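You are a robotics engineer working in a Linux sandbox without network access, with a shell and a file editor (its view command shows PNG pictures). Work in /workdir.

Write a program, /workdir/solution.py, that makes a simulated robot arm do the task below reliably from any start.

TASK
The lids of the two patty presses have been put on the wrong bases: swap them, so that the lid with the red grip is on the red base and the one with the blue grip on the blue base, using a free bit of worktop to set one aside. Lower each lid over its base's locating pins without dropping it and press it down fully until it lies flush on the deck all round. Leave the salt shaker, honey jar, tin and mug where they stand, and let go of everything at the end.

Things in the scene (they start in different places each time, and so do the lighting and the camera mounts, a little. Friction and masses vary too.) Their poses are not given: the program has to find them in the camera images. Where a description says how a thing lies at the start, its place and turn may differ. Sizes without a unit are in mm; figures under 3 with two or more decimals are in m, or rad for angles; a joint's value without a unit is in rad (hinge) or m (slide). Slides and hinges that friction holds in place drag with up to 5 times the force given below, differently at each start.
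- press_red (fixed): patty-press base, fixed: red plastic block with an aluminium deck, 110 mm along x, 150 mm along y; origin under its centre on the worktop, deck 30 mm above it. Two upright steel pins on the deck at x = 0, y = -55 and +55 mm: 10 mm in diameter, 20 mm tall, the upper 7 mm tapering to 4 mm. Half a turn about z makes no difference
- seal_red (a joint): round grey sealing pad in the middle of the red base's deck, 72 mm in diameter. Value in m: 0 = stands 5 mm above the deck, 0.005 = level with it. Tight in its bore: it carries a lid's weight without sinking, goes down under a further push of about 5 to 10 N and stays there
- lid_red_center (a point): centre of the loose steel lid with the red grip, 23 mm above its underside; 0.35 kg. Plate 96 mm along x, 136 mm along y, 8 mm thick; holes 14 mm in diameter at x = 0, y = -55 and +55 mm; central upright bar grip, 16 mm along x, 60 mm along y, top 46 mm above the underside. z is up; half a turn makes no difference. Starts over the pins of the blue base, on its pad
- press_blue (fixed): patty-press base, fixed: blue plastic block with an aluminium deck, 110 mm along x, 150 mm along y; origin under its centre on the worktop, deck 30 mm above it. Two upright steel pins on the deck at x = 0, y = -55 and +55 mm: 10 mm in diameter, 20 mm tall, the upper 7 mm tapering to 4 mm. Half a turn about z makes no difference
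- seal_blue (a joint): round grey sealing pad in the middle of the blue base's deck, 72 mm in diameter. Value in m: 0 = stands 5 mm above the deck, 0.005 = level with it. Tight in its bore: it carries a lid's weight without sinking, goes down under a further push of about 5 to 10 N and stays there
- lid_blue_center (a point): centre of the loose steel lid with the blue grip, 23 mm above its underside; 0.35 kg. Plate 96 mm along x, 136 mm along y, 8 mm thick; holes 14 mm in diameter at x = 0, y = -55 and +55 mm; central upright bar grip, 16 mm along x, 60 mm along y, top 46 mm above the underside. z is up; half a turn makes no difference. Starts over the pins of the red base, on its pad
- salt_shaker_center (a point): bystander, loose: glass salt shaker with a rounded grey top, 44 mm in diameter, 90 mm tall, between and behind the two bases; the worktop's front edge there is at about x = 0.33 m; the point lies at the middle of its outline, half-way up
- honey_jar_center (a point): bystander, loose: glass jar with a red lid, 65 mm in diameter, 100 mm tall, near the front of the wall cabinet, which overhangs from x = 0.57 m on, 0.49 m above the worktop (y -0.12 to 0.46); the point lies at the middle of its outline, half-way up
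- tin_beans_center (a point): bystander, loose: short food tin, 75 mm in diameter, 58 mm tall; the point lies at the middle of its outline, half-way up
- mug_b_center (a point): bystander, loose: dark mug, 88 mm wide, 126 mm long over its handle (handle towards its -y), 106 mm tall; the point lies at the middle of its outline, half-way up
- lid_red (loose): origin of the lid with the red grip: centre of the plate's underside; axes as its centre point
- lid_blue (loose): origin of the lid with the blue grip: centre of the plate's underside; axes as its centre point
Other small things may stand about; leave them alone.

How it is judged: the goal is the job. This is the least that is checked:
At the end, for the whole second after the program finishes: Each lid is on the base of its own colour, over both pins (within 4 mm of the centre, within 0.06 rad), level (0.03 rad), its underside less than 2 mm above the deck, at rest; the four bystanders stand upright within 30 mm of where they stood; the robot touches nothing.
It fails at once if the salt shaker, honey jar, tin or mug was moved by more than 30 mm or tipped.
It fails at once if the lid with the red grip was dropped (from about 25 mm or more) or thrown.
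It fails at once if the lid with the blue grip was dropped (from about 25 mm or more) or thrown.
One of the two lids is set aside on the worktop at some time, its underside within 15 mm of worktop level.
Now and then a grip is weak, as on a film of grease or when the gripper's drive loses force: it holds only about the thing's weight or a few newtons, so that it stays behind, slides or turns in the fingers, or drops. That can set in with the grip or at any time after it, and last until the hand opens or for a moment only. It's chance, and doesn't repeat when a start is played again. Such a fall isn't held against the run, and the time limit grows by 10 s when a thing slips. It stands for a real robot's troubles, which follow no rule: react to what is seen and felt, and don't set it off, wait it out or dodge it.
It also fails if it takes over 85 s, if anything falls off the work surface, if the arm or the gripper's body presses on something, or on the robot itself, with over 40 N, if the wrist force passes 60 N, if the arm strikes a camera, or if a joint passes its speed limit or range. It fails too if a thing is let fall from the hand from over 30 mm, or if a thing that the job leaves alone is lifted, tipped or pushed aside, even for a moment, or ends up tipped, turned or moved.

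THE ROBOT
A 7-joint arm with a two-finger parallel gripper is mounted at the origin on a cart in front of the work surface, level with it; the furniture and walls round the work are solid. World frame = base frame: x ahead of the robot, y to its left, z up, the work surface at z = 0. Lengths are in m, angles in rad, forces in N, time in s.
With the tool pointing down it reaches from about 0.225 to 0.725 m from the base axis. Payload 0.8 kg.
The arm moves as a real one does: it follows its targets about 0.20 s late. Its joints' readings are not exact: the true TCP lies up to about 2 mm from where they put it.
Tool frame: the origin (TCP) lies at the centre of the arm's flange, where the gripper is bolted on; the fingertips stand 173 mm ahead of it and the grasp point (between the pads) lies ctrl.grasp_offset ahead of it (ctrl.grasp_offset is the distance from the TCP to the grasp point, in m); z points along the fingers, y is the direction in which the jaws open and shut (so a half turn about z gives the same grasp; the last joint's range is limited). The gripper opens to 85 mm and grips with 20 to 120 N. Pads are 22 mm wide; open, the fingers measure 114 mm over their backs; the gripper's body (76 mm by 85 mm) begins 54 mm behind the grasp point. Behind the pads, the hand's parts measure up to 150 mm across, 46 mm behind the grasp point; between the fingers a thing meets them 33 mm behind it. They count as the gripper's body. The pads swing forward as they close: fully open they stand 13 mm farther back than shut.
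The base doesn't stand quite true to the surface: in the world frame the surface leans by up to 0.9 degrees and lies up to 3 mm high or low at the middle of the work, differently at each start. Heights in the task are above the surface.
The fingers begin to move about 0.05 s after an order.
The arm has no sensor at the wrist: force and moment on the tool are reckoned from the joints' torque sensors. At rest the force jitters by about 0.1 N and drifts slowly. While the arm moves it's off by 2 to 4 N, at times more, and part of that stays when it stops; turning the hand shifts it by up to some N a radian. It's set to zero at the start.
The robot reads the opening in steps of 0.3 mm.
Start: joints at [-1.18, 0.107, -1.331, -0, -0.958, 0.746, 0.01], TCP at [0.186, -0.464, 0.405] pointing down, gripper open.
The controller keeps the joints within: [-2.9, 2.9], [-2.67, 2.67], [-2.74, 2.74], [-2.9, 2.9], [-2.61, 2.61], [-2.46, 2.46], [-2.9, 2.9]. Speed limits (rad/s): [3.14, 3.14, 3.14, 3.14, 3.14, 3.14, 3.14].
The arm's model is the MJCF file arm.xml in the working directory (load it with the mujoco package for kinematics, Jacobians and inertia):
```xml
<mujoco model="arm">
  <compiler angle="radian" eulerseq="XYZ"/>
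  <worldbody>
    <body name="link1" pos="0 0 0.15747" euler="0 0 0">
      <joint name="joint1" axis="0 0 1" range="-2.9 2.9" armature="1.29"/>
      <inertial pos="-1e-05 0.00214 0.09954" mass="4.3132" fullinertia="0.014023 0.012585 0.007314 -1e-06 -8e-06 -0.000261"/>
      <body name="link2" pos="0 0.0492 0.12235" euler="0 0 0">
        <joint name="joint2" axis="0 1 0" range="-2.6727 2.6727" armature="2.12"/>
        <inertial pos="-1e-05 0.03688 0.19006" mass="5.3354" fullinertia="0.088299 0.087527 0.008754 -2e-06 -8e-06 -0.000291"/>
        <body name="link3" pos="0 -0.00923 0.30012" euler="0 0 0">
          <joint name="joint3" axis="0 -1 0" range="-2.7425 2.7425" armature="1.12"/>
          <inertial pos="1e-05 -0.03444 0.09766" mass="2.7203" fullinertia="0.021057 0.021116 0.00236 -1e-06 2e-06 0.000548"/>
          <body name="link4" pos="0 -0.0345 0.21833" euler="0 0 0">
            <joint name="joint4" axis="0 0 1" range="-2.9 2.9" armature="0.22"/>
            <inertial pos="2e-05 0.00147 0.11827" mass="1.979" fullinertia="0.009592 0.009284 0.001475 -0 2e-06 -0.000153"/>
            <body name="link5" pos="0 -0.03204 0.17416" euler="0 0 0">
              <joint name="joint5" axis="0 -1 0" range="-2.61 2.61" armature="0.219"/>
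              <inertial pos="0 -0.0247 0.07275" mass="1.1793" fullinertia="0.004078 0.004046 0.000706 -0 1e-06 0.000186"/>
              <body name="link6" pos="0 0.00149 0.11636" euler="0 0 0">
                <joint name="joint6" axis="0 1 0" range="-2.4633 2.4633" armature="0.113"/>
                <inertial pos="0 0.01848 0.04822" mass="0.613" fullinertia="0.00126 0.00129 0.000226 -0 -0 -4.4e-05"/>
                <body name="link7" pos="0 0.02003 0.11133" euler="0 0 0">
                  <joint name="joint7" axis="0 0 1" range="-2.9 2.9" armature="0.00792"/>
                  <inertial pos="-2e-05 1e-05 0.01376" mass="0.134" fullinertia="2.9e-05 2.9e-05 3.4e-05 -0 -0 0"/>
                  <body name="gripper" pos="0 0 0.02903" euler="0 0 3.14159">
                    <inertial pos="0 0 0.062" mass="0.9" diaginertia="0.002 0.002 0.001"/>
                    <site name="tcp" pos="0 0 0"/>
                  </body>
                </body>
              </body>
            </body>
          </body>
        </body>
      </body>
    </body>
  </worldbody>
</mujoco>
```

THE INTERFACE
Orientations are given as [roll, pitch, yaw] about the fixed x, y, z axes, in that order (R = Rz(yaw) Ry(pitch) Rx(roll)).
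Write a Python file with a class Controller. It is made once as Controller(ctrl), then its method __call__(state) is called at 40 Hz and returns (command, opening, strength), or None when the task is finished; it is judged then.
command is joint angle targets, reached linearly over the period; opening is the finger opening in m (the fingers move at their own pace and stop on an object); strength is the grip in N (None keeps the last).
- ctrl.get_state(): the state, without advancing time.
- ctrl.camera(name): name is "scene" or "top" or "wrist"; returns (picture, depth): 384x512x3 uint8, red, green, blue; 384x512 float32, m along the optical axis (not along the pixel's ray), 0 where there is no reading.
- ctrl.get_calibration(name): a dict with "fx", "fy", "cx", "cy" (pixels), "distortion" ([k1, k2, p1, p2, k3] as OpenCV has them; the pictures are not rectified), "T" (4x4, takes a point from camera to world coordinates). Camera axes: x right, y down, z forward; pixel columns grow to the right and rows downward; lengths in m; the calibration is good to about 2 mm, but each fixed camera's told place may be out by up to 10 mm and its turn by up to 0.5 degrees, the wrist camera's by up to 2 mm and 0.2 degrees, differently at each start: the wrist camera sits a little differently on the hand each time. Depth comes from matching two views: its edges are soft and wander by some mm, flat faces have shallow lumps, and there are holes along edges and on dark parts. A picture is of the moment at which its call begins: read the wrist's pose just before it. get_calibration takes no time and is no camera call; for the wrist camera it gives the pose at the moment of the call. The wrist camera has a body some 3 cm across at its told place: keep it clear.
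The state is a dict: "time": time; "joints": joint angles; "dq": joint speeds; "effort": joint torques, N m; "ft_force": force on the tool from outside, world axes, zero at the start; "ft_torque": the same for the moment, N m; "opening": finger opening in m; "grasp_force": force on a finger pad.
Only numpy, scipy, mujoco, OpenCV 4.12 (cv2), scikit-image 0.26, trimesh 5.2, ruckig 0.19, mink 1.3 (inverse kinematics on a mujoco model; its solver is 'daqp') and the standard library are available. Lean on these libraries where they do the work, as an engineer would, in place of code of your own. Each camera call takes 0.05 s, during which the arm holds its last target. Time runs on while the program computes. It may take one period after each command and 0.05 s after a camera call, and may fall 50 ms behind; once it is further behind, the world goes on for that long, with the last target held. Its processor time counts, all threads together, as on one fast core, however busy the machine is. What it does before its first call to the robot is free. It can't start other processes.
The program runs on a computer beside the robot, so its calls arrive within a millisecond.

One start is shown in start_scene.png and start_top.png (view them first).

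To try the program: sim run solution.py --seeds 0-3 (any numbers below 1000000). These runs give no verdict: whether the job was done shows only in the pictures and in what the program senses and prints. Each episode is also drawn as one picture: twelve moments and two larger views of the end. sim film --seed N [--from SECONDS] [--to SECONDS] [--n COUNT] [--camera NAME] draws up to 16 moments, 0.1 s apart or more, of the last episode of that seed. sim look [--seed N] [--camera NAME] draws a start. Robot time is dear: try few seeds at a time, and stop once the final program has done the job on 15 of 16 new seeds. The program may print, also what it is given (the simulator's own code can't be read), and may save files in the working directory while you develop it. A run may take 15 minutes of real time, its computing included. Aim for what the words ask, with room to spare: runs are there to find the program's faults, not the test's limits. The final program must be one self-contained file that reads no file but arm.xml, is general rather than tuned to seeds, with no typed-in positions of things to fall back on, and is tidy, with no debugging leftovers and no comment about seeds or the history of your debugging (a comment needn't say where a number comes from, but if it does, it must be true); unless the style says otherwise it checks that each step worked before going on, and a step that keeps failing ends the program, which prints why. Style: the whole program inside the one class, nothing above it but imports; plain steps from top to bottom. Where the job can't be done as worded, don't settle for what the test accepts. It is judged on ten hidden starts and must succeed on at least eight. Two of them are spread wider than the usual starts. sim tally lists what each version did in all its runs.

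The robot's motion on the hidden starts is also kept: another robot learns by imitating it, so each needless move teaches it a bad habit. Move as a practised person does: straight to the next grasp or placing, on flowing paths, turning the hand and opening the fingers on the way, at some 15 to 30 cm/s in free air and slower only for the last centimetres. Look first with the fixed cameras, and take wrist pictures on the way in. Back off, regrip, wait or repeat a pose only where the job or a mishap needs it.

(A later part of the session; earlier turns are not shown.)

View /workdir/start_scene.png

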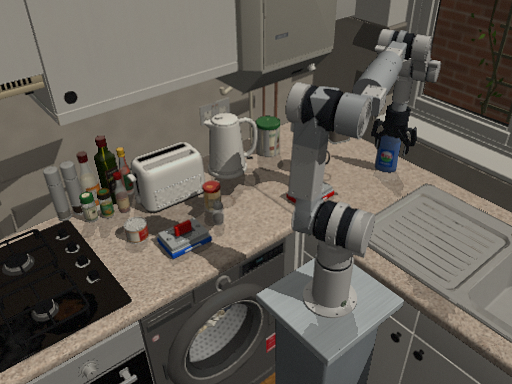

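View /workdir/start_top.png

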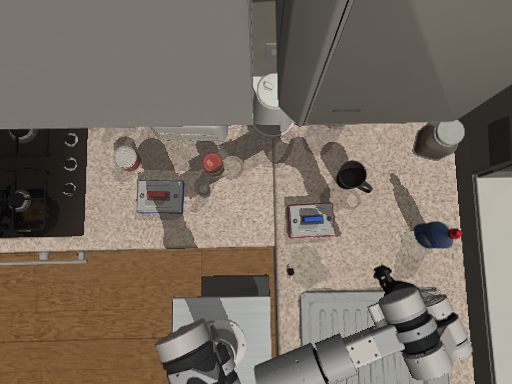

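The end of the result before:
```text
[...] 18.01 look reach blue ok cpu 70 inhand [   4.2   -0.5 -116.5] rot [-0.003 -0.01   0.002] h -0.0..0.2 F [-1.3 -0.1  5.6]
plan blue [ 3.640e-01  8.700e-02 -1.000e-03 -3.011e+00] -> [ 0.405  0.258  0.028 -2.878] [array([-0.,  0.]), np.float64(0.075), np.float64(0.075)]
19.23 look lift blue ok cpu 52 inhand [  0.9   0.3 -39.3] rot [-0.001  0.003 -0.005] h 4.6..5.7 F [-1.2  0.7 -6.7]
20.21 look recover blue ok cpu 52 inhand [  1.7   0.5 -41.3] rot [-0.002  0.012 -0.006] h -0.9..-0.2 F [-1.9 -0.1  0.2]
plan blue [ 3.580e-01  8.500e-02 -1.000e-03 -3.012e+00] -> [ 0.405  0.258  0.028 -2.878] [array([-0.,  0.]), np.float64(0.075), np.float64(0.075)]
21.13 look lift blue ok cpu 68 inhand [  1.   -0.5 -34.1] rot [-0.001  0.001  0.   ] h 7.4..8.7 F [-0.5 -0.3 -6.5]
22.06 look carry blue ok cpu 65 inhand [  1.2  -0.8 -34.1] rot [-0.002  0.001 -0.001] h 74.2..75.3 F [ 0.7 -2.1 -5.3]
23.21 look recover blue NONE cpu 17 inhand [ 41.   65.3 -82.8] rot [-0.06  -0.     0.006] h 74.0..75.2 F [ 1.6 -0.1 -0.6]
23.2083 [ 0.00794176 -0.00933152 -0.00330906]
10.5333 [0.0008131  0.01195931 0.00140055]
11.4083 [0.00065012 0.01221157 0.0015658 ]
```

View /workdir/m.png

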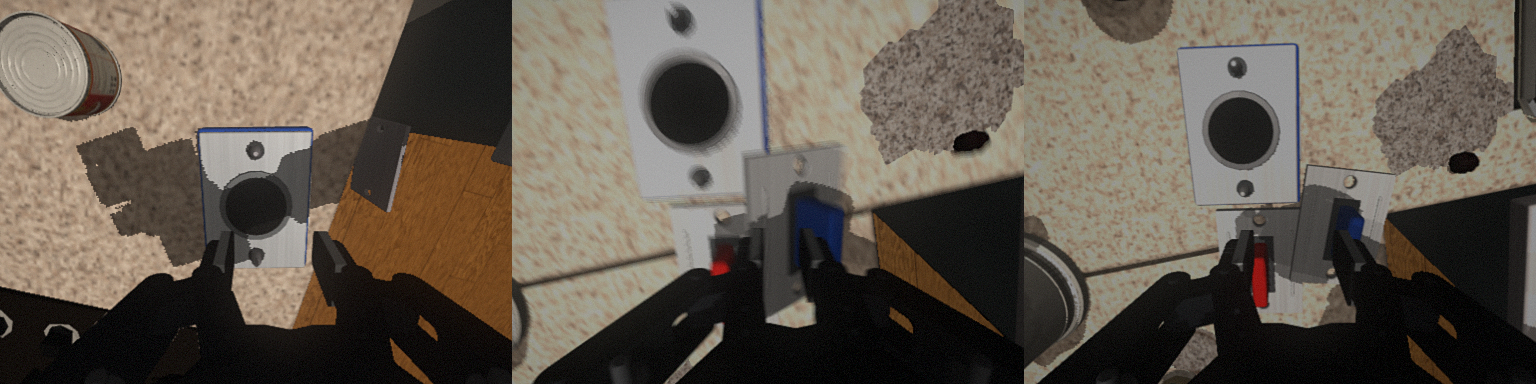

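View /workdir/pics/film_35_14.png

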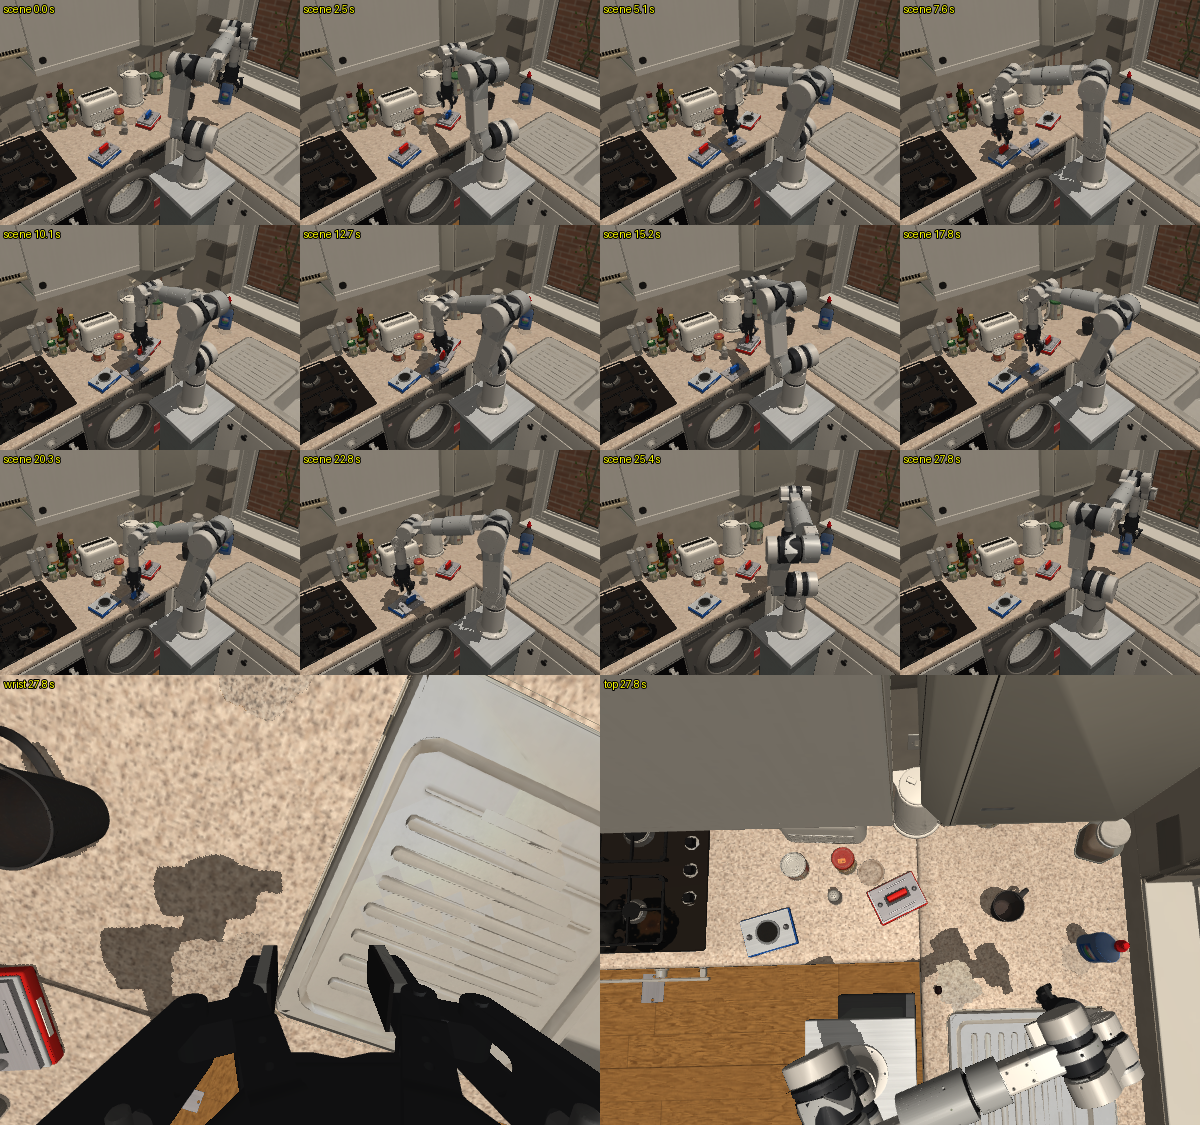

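```bash
cd /workdir; rm data/run_*; PYTHONPATH=dev python - <<'E'
from ed import F
f=F('solution.py');rep,between=f.rep,f.between
between("        sample = points[::5, ::5][valid","        return SimpleNamespace(picture","        worktop = self.fit_worktop(points[::5, ::5][valid[::5, ::5]], noise)\n")
rep('''    @staticmethod
    def fit_plane(''','''    def fit_worktop(self, points, noise):
        """The lowest large plane near the worktop as last known; that one stands if there is none."""
        heights, radius = self.height(points), np.linalg.norm(points[:, :2], axis=1)
        near = (points[:, 0] > 0.22) & (radius > 0.28) & (radius < 0.7) & (abs(heights) < 0.025)
        if near.any():
            guess = self.worktop + [0, 0, np.percentile(heights[near], 20)]
            plane = self.fit_plane(points[near], guess, noise * np.array([3.5, 3, 2, 1]))
            if plane is not None and np.linalg.norm(plane[:2]) < 0.035:
                return plane
        return self.worktop

    @staticmethod
    def fit_plane(''')
rep('''        self.move(self.at_height(self.goal * [1, 1, 1, 1, 0, 0], self.TRAVEL_HEIGHT + 0.01), self.FAST)
''','''        # Put the wrist camera, not the fingers, above the place where the lid was lost.
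        overhead = self.goal * [1, 1, 1, 1, 0, 0]
        overhead[:2] -= 0.045 * self.hand[:2, 1]
        overhead[0] = min(overhead[0], self.MAX_X)
        self.move(self.at_height(self.goal, self.TRAVEL_HEIGHT), self.FAST)
        yield from self.run_until(lambda: self.height(self.target_pose()) > 0.12)
        self.move(self.at_height(overhead, self.TRAVEL_HEIGHT + 0.01), self.FAST)
''')
f.save()
E
cat > dev/off2.py <<'E'
import pickle,glob,numpy as np,sys,time,cv2
sys.path.insert(0,'.'); from solution import Controller
from types import SimpleNamespace as N
np.set_printoptions(precision=3,suppress=True,linewidth=200)
class Fake:
    grasp_offset=.1547
    def __init__(s,d): s.d=d
    def get_state(s): return s.d['state']
    def get_calibration(s,n): return s.d[n][0]
    def camera(s,n): return s.d[n][1:]
fs=sorted(glob.glob('data/cap*'));ims=[]
for f in fs[:8]+fs[12:]:
    c=Controller(Fake(pickle.load(open(f,'rb'))));a,b=c.survey()
    for k in (a,b): c.bases[c.other(k)]=c.on_worktop(c.lids[k][:2,3],c.yaw_of(c.lids[k]),.03)
    c.first_view=N(heights=np.ones((20,20),'f4'),valid=np.zeros((20,20),bool),points=np.zeros((20,20,3)))
    sp=c.free_spot(a)
    m=cv2.applyColorMap(np.clip((c.heights+.02)/.14*255,0,255).astype('u1'),cv2.COLORMAP_TURBO);m[c.free]=255;m=cv2.resize(m,None,fx=2,fy=2,interpolation=0)
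    px=lambda P:((P[:,[1,0]]-[-.7,.15])/.005*2).astype('i4')
    cv2.polylines(m,[px(sp[:2,3]+c.PLATE_HALF*[[1,1],[1,-1],[-1,-1],[-1,1]]@sp[:2,:2].T)],True,(0,0,0));hs=[]
    for k,t,col in ((a,sp,(0,0,255)),(b,c.bases[b],(200,0,200)),(a,c.bases[a],(0,120,0))):
        bow,h,h0=c.plan_carry(k,t);s=np.linspace(0,1,20)[:,None];hs.append(h)
        cv2.polylines(m,[px(c.lids[k][:2,3]*(1-s)+s*t[:2,3]+4*s*(1-s)*bow)],False,col);c.lids[k]=t
    m=m[::-1,::-1][:,40:520].copy();cv2.putText(m,str(np.array(hs)),(10,225),0,.5,(255,255,255));ims.append(m);print(c.worktop)
cv2.imwrite('m.png',np.vstack([np.hstack(ims[i:i+4]) for i in range(0,16,4)]))
E
python dev/off2.py
```

View /workdir/m.png

```text
[ 0.005  0.014 -0.001]
[-0.002  0.01   0.01 ]
[ 0.01  -0.001  0.   ]
[-0.012  0.005  0.005]
[-0.009 -0.001  0.007]
[-0.002  0.014 -0.003]
[ 0.014  0.013 -0.004]
[-0.012 -0.001  0.005]
[-0.015  0.014  0.008]
[-0.007 -0.001  0.006]
[-0.011 -0.006  0.006]
[-0.001 -0.004 -0.004]
[-0.004  0.006  0.007]
[ 0.004 -0.007 -0.002]
[ 0.012 -0.002 -0.012]
[-0.004  0.016  0.007]
```

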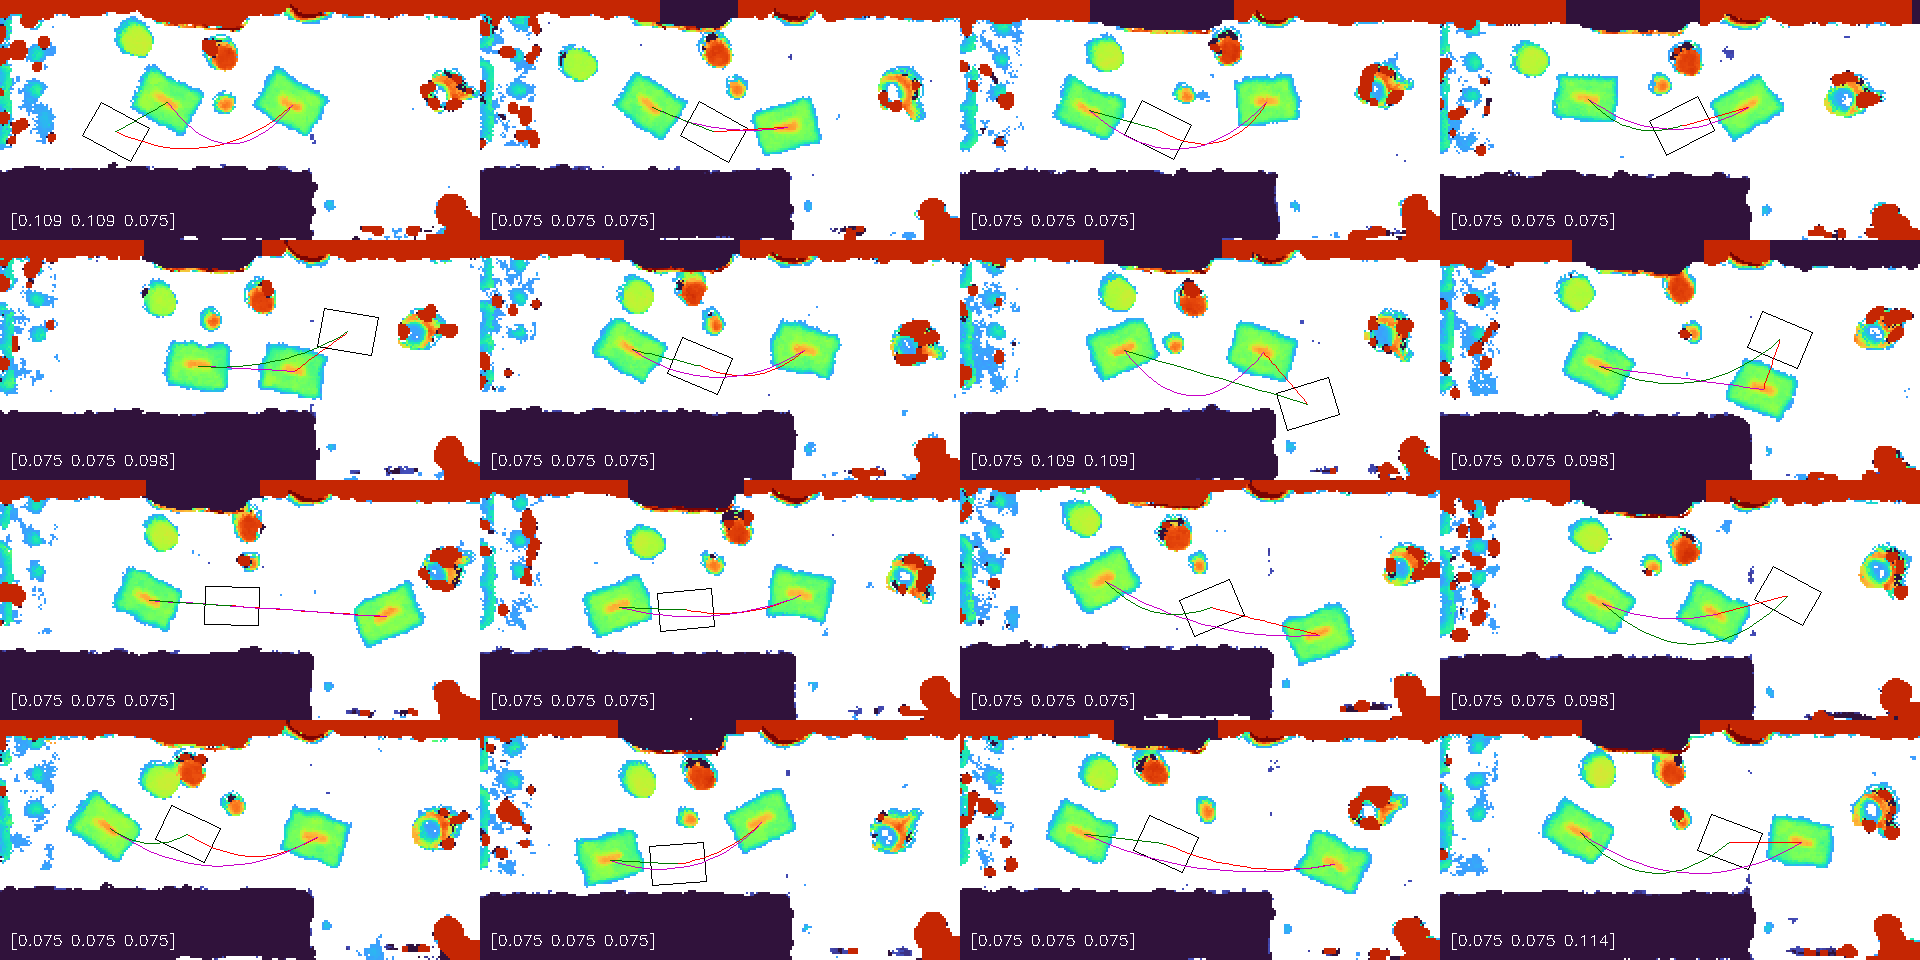

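```bash
cd /workdir; sed -n 10,420p solution.py; awk 'length>120{print FILENAME": "FNR": "length}' solution.py
```

```text
from scipy.spatial.transform import Rotation


class Controller:
    """Swaps the lids of two patty presses and presses each one flush.

    The steps are generators that yield one command per period. A frame is a 4x4 matrix, a pose is
    [x, y, z, yaw, pitch, roll]. The hand's frame lies at the grasp point and has the axes of a lid
    held in it: x across the jaws, y along the grip, z up. Heights are above the worktop.
    """

    # The things (m).
    PLATE_HALF = np.array([0.048, 0.068])
    PLATE_TOP = 0.008
    GRIP_TOP = 0.046
    DECK = 0.030
    PIN_Y = 0.055
    PIN_TOP = 0.050
    PIN_PLAY = 0.002
    MUG_TOP = 0.106

    # The motion (m, m/s, N).
    PERIOD = 0.025
    GRASP_HEIGHT = 0.033     # grasp point above the lid's underside
    TRAVEL_HEIGHT = 0.150    # empty hand: above the bystanders, with the wrist below the wall cabinet
    CARRY_HEIGHT = 0.075     # least height of a carried lid's underside
    MAX_X = 0.53             # keeps the wrist in front of the wall cabinet
    FAST, NEAR, SLOW = 0.28, 0.15, 0.035
    OPEN = 0.045
    STRENGTH = 80.0
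    PRESS_FORCES = (21.0, 32.0, 42.0, 50.0)
    ATTEMPTS = 5

    # The map of the worktop.
    CELL = 0.005
    MAP_ORIGIN = np.array([0.15, -0.70])
    MAP_SHAPE = (120, 280)

    class Mishap(Exception):
        """A step went wrong and may be tried again."""

    class GiveUp(Exception):
        """The job can't be finished."""

    def __init__(self, ctrl):
        model = mujoco.MjModel.from_xml_path("arm.xml")
        model.jnt_range *= 0.995
        self.commanded = mink.Configuration(model)
        self.measured = mink.Configuration(model)
        self.limits = [mink.ConfigurationLimit(model)]
        self.tool_task = mink.FrameTask("tcp", "site", position_cost=1.0, orientation_cost=1.0)
        self.posture_task = mink.PostureTask(model, cost=[1e-5, 1e-5, 1e-5, 1e-5, 1e-3, 2e-3, 1e-5])
        self.random = np.random.default_rng(0)

        self.ctrl = ctrl
        self.hand_in_tool = np.array([[0, 1, 0, 0], [1, 0, 0, 0], [0, 0, -1, ctrl.grasp_offset], [0, 0, 0, 1.0]])
        self.sense(ctrl.get_state())
        self.commanded.update(self.state["joints"])
        self.posture_task.set_target(self.state["joints"])
        self.start = self.pose_of(self.hand)
        self.goal = self.start.copy()    # the hand's pose once all strokes have run out
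        self.strokes = []
        self.clock = self.state["time"]
        self.opening = self.state["opening"]

        self.rays = {}
        self.worktop = np.zeros(3)       # z = a x + b y + c
        self.lids = {}                   # colour -> frame under the plate's centre
        self.bases = {}                  # colour -> frame of a lid that lies flush on it
        self.free = None                 # cells of the map with nothing on them
        self.in_hand = None              # frame of the held lid in the hand's frame
        self.free_force = np.zeros(3)    # force reading when nothing touches
        self.steps = self.swap_lids()

    def __call__(self, state):
        self.sense(state)
        try:
            return next(self.steps, None)
        except self.GiveUp as reason:
            print(f"Giving up: {reason}")
            return None

    # ------------------------------------------------------------------ the job

    def swap_lids(self):
        first, second = self.survey()
        yield from self.transfer(first, onto_base=False)
        yield from self.transfer(second, onto_base=True)
        yield from self.transfer(first, onto_base=True)
        yield from self.run_until(lambda: not self.strokes)
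        print("Both lids lie flush on their own bases.")

    def survey(self):
        """Finds the lids from above and returns their colours, the one nearer the hand first."""
        self.overview = self.capture("top")
        self.worktop = self.overview.worktop
        for colour in ("red", "blue"):
            lid = self.find_lid(self.overview, colour)
            if lid is None:
                raise self.GiveUp(f"the top camera doesn't show the {colour} lid")
            self.lids[colour] = self.on_worktop(lid[:2, 3], self.yaw_of(lid), self.height(lid[:3, 3]))
        order = sorted(self.lids, key=lambda colour: np.linalg.norm(self.lids[colour][:2, 3] - self.start[:2]))

        # A lid can be gripped either way round: take the ways that turn the hand least.
        def turning(pair):
            near, far = (self.pose_of(lid)[3] for lid in pair)
            return abs(near - self.start[3]) + 3 * abs(far - near)

        ways = [[lid for lid in (self.lids[c], self.half_turned(self.lids[c])) if self.wrist_allows(lid)] for c in order]
        self.lids = dict(zip(order, min(itertools.product(*ways), key=turning)))
        self.first_seen = {colour: lid[:2, 3].copy() for colour, lid in self.lids.items()}
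        return order

    def transfer(self, colour, onto_base):
        """Takes a lid to its own base or to a free bit of worktop, trying again after a mishap."""
        for _ in range(self.ATTEMPTS):
            try:
                if self.in_hand is None:
                    yield from self.reach(colour)
                    yield from self.grip(colour)
                if onto_base:
                    if not self.is_on_pins(colour):
                        yield from self.carry(colour, self.bases[colour], self.PIN_TOP - self.DECK + 0.008)
                    yield from self.press(colour)
                else:
                    yield from self.carry(colour, self.free_spot(colour), 0.006)
                    yield from self.set_down(colour)
                yield from self.release(colour)
                if not (self.is_flush(colour) if onto_base else self.is_on_worktop(colour)):
                    raise self.Mishap("it doesn't lie where it was put")
                return
            except self.Mishap as mishap:
                print(f"{self.state['time']:.1f} s, {colour} lid: {mishap}")
                yield from self.recover(colour)
                if not onto_base and self.in_hand is None and self.is_on_worktop(colour):
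                    return
        raise self.GiveUp(f"the {colour} lid could not be placed in {self.ATTEMPTS} attempts")

    def reach(self, colour):
        """Brings the open fingers round a lid's grip, correcting with wrist pictures on the way in."""
        self.opening = self.OPEN
        grasp, other = self.grasp_pose(colour), self.other(colour)
        if self.distance_to(grasp) > 0.008 or abs(self.goal[3:] - grasp[3:]).max() > 0.1 or other not in self.bases:
            hover = self.grasp_pose(colour, above=0.057)
            travel = self.at_height(hover, max(self.TRAVEL_HEIGHT, self.height(hover)))
            if self.height(self.hand[:3, 3]) < self.TRAVEL_HEIGHT - 0.01:
                self.move(self.at_height(self.goal, self.TRAVEL_HEIGHT), self.FAST)
                yield from self.run_until(lambda: self.height(self.target_pose()) > 0.105)
            stroke = self.move(travel, self.FAST)
            yield from self.run_until(lambda: stroke.left < 0.05)
            self.move(hover, self.NEAR)
            yield from self.run_until(lambda: self.distance_to(hover) < 0.03 and abs(self.pose_of(self.hand) - hover)[3:].max() < 0.2)

            views = [(yield from self.look_for(colour))]
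            self.move(self.grasp_pose(colour, above=0.057), self.NEAR)
            self.move(self.grasp_pose(colour), self.NEAR)
            yield from self.run_for(0.25)
            views.append((yield from self.look_for(colour)))
            if other not in self.bases:
                self.bases[other] = self.locate_base(views, self.lids[colour])
                self.first_view = views[0]
        self.move(self.grasp_pose(colour), self.NEAR)
        yield from self.run_until(lambda: np.linalg.norm(self.hand[:3, 3] - self.goal[:3]) < 0.008)

    def grip(self, colour):
        self.opening, self.free_force = 0.0, self.state["ft_force"].copy()
        yield from self.run_until(lambda: self.state["grasp_force"] > 0.6 * self.STRENGTH, timeout=0.9)
        if self.state["grasp_force"] < 0.6 * self.STRENGTH or not 0.012 < self.state["opening"] < 0.020:
            yield from self.open_fingers()
            raise self.Mishap("no firm grip")
        self.in_hand = np.linalg.inv(self.hand) @ self.lids[colour]

    def carry(self, colour, target, clearance):
        """Lifts the held lid and carries it to `clearance` above the target frame, watching it for slips."""
        bow, height, first_height = self.plan_carry(colour, target)
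        yield from self.lift(colour, height, first_height)
        cruise = target @ self.raised(height - self.height(target[:3, 3]))
        stroke = self.move(self.holding_pose(cruise), self.FAST, bow)

        # Look before the lid comes over the pins, before it goes down, and whenever the grip is felt to give.
        for mark in (0.18, 0.05) if stroke.length > 0.26 else (0.05,):
            while True:
                firm, soonest = self.state["grasp_force"], self.clock + 0.2
                yield from self.run_until(lambda: stroke.left < mark or (
                    self.clock > soonest and abs(self.state["grasp_force"] - firm) > 0.2 * self.STRENGTH), self.check_carry)
                yield from self.look_at_held(colour)
                self.move(self.holding_pose(cruise), self.NEAR)
                if stroke.left < mark:
                    break
        self.move(self.holding_pose(target @ self.raised(clearance)), self.NEAR)
        yield from self.run_until(lambda: self.time_left() < 0.1, self.check_carry)

    def lift(self, colour, height, first_height):
        """Lifts straight up until the lid may move off; one that slides in the fingers is left to be gripped afresh."""
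        rest, hold, start = self.lowest(self.lids[colour]), self.in_hand[2, 3], self.hand[2, 3]
        rise = max(height - rest, 0.0)
        self.move(self.goal + [0, 0, rise, 0, 0, 0], self.NEAR)
        if rise > 0.015:
            yield from self.run_until(lambda: self.hand[2, 3] > start + 0.005, self.check_carry)
            yield from self.look_at_held(colour)
        if hold - self.in_hand[2, 3] > 0.0045 and rest < self.PIN_TOP:
            self.halt()
            risen = self.lowest(self.lids[colour]) - rest
            if risen > 0.003:
                self.move(self.pose_of(self.hand) - [0, 0, risen, 0, 0, 0], self.NEAR)
                yield from self.run_until(lambda: not self.strokes, self.check_held)
                yield from self.run_for(0.15)
            yield from self.open_fingers()
            raise self.Mishap("it slid in the fingers as it was lifted")
        yield from self.run_until(
            lambda: self.lowest(self.frame_of(self.target_pose()) @ self.in_hand) > first_height - 0.015 or not self.strokes,
            self.check_carry)

    def set_down(self, colour):
        yield from self.push(4.0, 0.0)
        yield from self.look_at_held(colour)
        if self.lowest(self.lids[colour]) > 0.002:
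            yield from self.push(8.0, 0.0)
            yield from self.look_at_held(colour)
        if not self.is_on_worktop(colour):
            raise self.Mishap("it met something above the worktop")

    def press(self, colour):
        """Lowers the lid over the pins and presses, harder each time, until it is seen to lie flush."""
        for force in self.PRESS_FORCES:
            yield from self.push(force, self.DECK)
            yield from self.look_at_held(colour)
            if self.is_flush(colour):
                return
            if not self.is_on_pins(colour):
                raise self.Mishap("it caught on the pins")
        raise self.Mishap("it won't go down flush")

    def push(self, force, floor):
        """Goes down until the lid bears on something with `force`; gently while it is well above `floor`."""
        if self.lowest(self.hand @ self.in_hand) > floor + 0.008:
            self.free_force = self.state["ft_force"].copy()
        down, speed = -self.on_worktop(self.goal[:2], 0.0, 0.0)[:3, 2], 0.0
        while True:
            load = self.state["ft_force"][2] - self.free_force[2]
            gap = self.lowest(self.hand @ self.in_hand) - floor
            wanted = force if gap < 0.007 else 10.0
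            if load > wanted:
                return
            if self.height(self.hand[:3, 3]) < floor + 0.020:
                raise self.Mishap("it meets no resistance")
            limit = self.SLOW if gap > 0.007 else min(self.SLOW, 0.008 + 0.0012 * (wanted - load))
            speed = min(speed + 0.3 * self.PERIOD, limit)
            self.goal[:3] += down * speed * self.PERIOD
            yield self.command()
            self.check_held()

    def release(self, colour):
        """Rises, opens as the load comes off the arm, and looks at the lid that it has let go of."""
        start = self.hand[2, 3]
        self.move(self.at_height(self.goal, self.TRAVEL_HEIGHT), self.FAST)
        yield from self.run_until(lambda: self.target_pose()[2] > start)
        yield from self.open_fingers()
        yield from self.run_until(lambda: self.hand[2, 3] > start + 0.005)
        yield from self.look_for(colour)

    def open_fingers(self):
        self.opening, self.in_hand = self.OPEN, None
        yield from self.run_until(lambda: self.state["opening"] > 0.022, timeout=1.0)

    def recover(self, colour):
        """Stops and finds out where the lid is: in the hand, under it, or somewhere else."""
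        self.halt()
        if self.in_hand is not None:
            self.move(self.pose_of(self.hand), self.FAST)
            if self.state["opening"] > 0.012:
                yield from self.run_for(0.3)
            if self.state["opening"] > 0.012 and (yield from self.look(colour)):
                self.in_hand = np.linalg.inv(self.hand) @ self.lids[colour]
                return
            self.opening, self.in_hand = self.OPEN, None
        elif (yield from self.look(colour)):
            return

        # Put the wrist camera, not the fingers, above the place where the lid was lost.
        overhead = self.goal * [1, 1, 1, 1, 0, 0]
        overhead[:2] -= 0.045 * self.hand[:2, 1]
        overhead[0] = min(overhead[0], self.MAX_X)
        self.move(self.at_height(self.goal, self.TRAVEL_HEIGHT), self.FAST)
        yield from self.run_until(lambda: self.height(self.target_pose()) > 0.12)
        self.move(self.at_height(overhead, self.TRAVEL_HEIGHT + 0.01), self.FAST)
        yield from self.run_until(lambda: not self.strokes)
        yield from self.run_for(0.1)
        if not (yield from self.look(colour)) and not self.look_from_above(colour):
            self.move(self.start, self.FAST)    # out of the top camera's way
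            yield from self.run_until(lambda: not self.strokes)
            if not self.look_from_above(colour):
                raise self.GiveUp(f"the {colour} lid is nowhere to be seen with its grip up")
        if not self.wrist_allows(self.lids[colour]):
            self.lids[colour] = self.half_turned(self.lids[colour])

    # ------------------------------------------------------------------ checks

    def check_held(self):
        if self.state["opening"] < 0.010:
            raise self.Mishap("it slipped out of the fingers")

    def check_carry(self):
        self.check_held()
        if np.linalg.norm(self.state["ft_force"] - self.free_force) > 22.0:
            raise self.Mishap("it bumped into something")

    def is_on_worktop(self, colour):
        return self.corner_heights(self.lids[colour]).max() < 0.005

    def is_on_pins(self, colour):
        lid = np.linalg.inv(self.bases[colour]) @ self.lids[colour]
        return np.linalg.norm(lid[:2, 3]) < 0.005 and abs(lid[1, 0]) < 0.07 and lid[2, 3] < 0.012

    def is_flush(self, colour):
        lid = self.lids[colour]
        return (self.is_on_pins(colour) and self.height(lid[:3, 3]) < self.DECK + 0.0007
                and self.corner_heights(lid).max() < self.DECK + 0.0015)

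    # ------------------------------------------------------------------ planning

    def map_worktop(self, colour):
        """Grids the heights seen from above, shifted to agree with the wrist camera, and the free cells."""
        shift = self.bases[self.other(colour)][:2, 3] - self.first_seen[colour]
        heights = cv2.medianBlur(self.overview.heights, 3)
        overhead = cv2.dilate(np.uint8(self.overview.valid & (heights > 0.21)), np.ones((9, 9))) > 0
        usable = self.overview.valid & ~overhead
        grid = self.grid_of(self.overview.points[usable][:, :2] + shift, heights[usable])
        grid = np.where(grid > -1, grid, cv2.medianBlur(grid, 5))

        # Dark things give no depth: a gap in the middle of the worktop counts as a thing as tall as the mug.
        worktop = cv2.morphologyEx(np.uint8(grid > -0.02), cv2.MORPH_CLOSE, np.ones((25, 25)))
        self.inside_edge = cv2.erode(worktop, np.ones((15, 15))) > 0
        gaps = cv2.morphologyEx(np.uint8(self.inside_edge & (grid == -1)), cv2.MORPH_OPEN, np.ones((3, 3)))
        grid[gaps > 0] = self.MUG_TOP

        # The wrist camera shows small things that the lumps in the view from above may hide.
        view = self.first_view
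        heights = cv2.medianBlur(view.heights, 5)
        low = view.valid & (cv2.dilate(heights, np.ones((9, 9))) < 0.04)
        self.free = (abs(grid) < 0.008) & (self.grid_of(view.points[low][::2, :2], heights[low][::2]) < 0.0035)
        self.heights = grid
        self.cells = np.stack(np.indices(self.MAP_SHAPE), -1) * self.CELL + self.MAP_ORIGIN

        self.presses = [self.bases[self.other(colour)], self.raised(0.0, shift) @ self.lids[self.other(colour)]]
        self.lids[self.other(colour)] = self.presses[1]
        standing = grid > 0.04
        for press in self.presses:
            standing &= (abs((self.cells - press[:2, 3]) @ press[:2, :2]) > self.PLATE_HALF + 0.012).any(-1)
        self.bystanders = np.c_[self.cells[standing], grid[standing]][::3]

    def grid_of(self, xy, heights):
        """The greatest height in each cell of the map, -1 where nothing was seen."""
        cells = np.round((xy - self.MAP_ORIGIN) / self.CELL).astype(int)
        inside = ((cells >= 0) & (cells < self.MAP_SHAPE)).all(1)
        grid = np.full(self.MAP_SHAPE, -1.0, np.float32)
        np.maximum.at(grid, tuple(cells[inside].T), heights[inside])
        return grid

    def free_spot(self, colour):
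        """The frame on the worktop nearest both presses with room for the lid and the hand."""
        if self.free is None:
            self.map_worktop(colour)
        poses = [self.pose_of(press) for press in self.presses]
        radius = np.linalg.norm(self.cells, axis=-1)
        cost = sum(np.linalg.norm(self.cells - pose[:2], axis=-1) for pose in poses)
        cost[(radius < 0.32) | (radius > 0.64) | (self.cells[..., 0] > self.MAX_X)] = np.inf
        offsets = (np.stack(np.indices((41, 41)), -1) - 20) * self.CELL
        middle = (poses[0][3] + poses[1][3]) / 2
        for margin in (0.018, 0.008):
            room = cv2.distanceTransform(np.uint8(self.free), cv2.DIST_L2, 5) * self.CELL > margin
            for taller, extra in ((0.06, 0.025), (0.12, 0.06)):
                room &= cv2.distanceTransform(np.uint8(self.heights < taller), cv2.DIST_L2, 5) * self.CELL > margin + extra
            spots = []
            for yaw in middle + np.array([0.0, -0.3, 0.3, -0.6, 0.6]):
                turn = Rotation.from_euler("z", yaw).as_matrix()[:2, :2]
                footprint = np.uint8((abs(offsets @ turn) <= self.PLATE_HALF).all(-1))
                costs = np.where(cv2.erode(np.uint8(room), footprint, borderValue=0) > 0, cost, np.inf)
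                cell = np.unravel_index(costs.argmin(), costs.shape)
                spot = self.on_worktop(self.cells[cell], yaw, 0.0)
                if np.isfinite(costs[cell]) and self.wrist_allows(spot):
                    spots.append((costs[cell] + 0.05 * sum(abs(yaw - pose[3]) for pose in poses), spot))
            if spots:
                return min(spots, key=lambda item: item[0])[1]
        raise self.GiveUp("there is no free bit of worktop for a lid")

    def plan_carry(self, colour, target):
        """Chooses a short, low path that keeps the lid over the worktop and, if it can, off the bystanders.

        Returns the path's sideways bow, the height to carry at and the height needed on setting off.
        """
        start, end = self.pose_of(self.lids[colour]), self.pose_of(target)
        other = self.lids[self.other(colour)]
        grip = other[:3, 3] + self.GRIP_TOP * other[:3, 2] + np.outer(np.linspace(-0.03, 0.03, 5), other[:3, 1])
        things = np.r_[self.bystanders, np.c_[grip[:, :2], self.height(grip)]]
        things = things[np.linalg.norm(things[:, :2] - (start[:2] + end[:2]) / 2, axis=1)
                        < np.linalg.norm(end[:2] - start[:2]) / 2 + 0.25]
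        share = np.linspace(0, 1, 21)[:, None]
        line = start + share * (end - start)
        cos, sin = np.cos(line[:, 3:4]), np.sin(line[:, 3:4])
        side = np.array([start[1] - end[1], end[0] - start[0]])
        plans = []
        for bend in (0.0, -0.08, 0.08, -0.16, 0.16, -0.24, 0.24, -0.32, 0.32):
            path = line[:, :2] + 4 * share * (1 - share) * bend * side
            if bend and (path[:, 0].max() > self.MAX_X or np.linalg.norm(path, axis=1).min() < 0.3):
                continue
            dx, dy = things[:, 0] - path[:, :1], things[:, 1] - path[:, 1:]
            under = ((abs(cos * dx + sin * dy) < self.PLATE_HALF[0] + 0.018)
                     & (abs(cos * dy - sin * dx) < self.PLATE_HALF[1] + 0.018))
            needed = np.maximum((under * things[:, 2]).max(1, initial=0.0) + 0.022, self.CARRY_HEIGHT)
            cells = np.clip(np.round((path - self.MAP_ORIGIN) / self.CELL).astype(int), 0, np.subtract(self.MAP_SHAPE, 1))
solution.py: 118: 121
solution.py: 161: 134
solution.py: 194: 124
solution.py: 220: 125
solution.py: 382: 123
solution.py: 420: 122
solution.py: 670: 121
```

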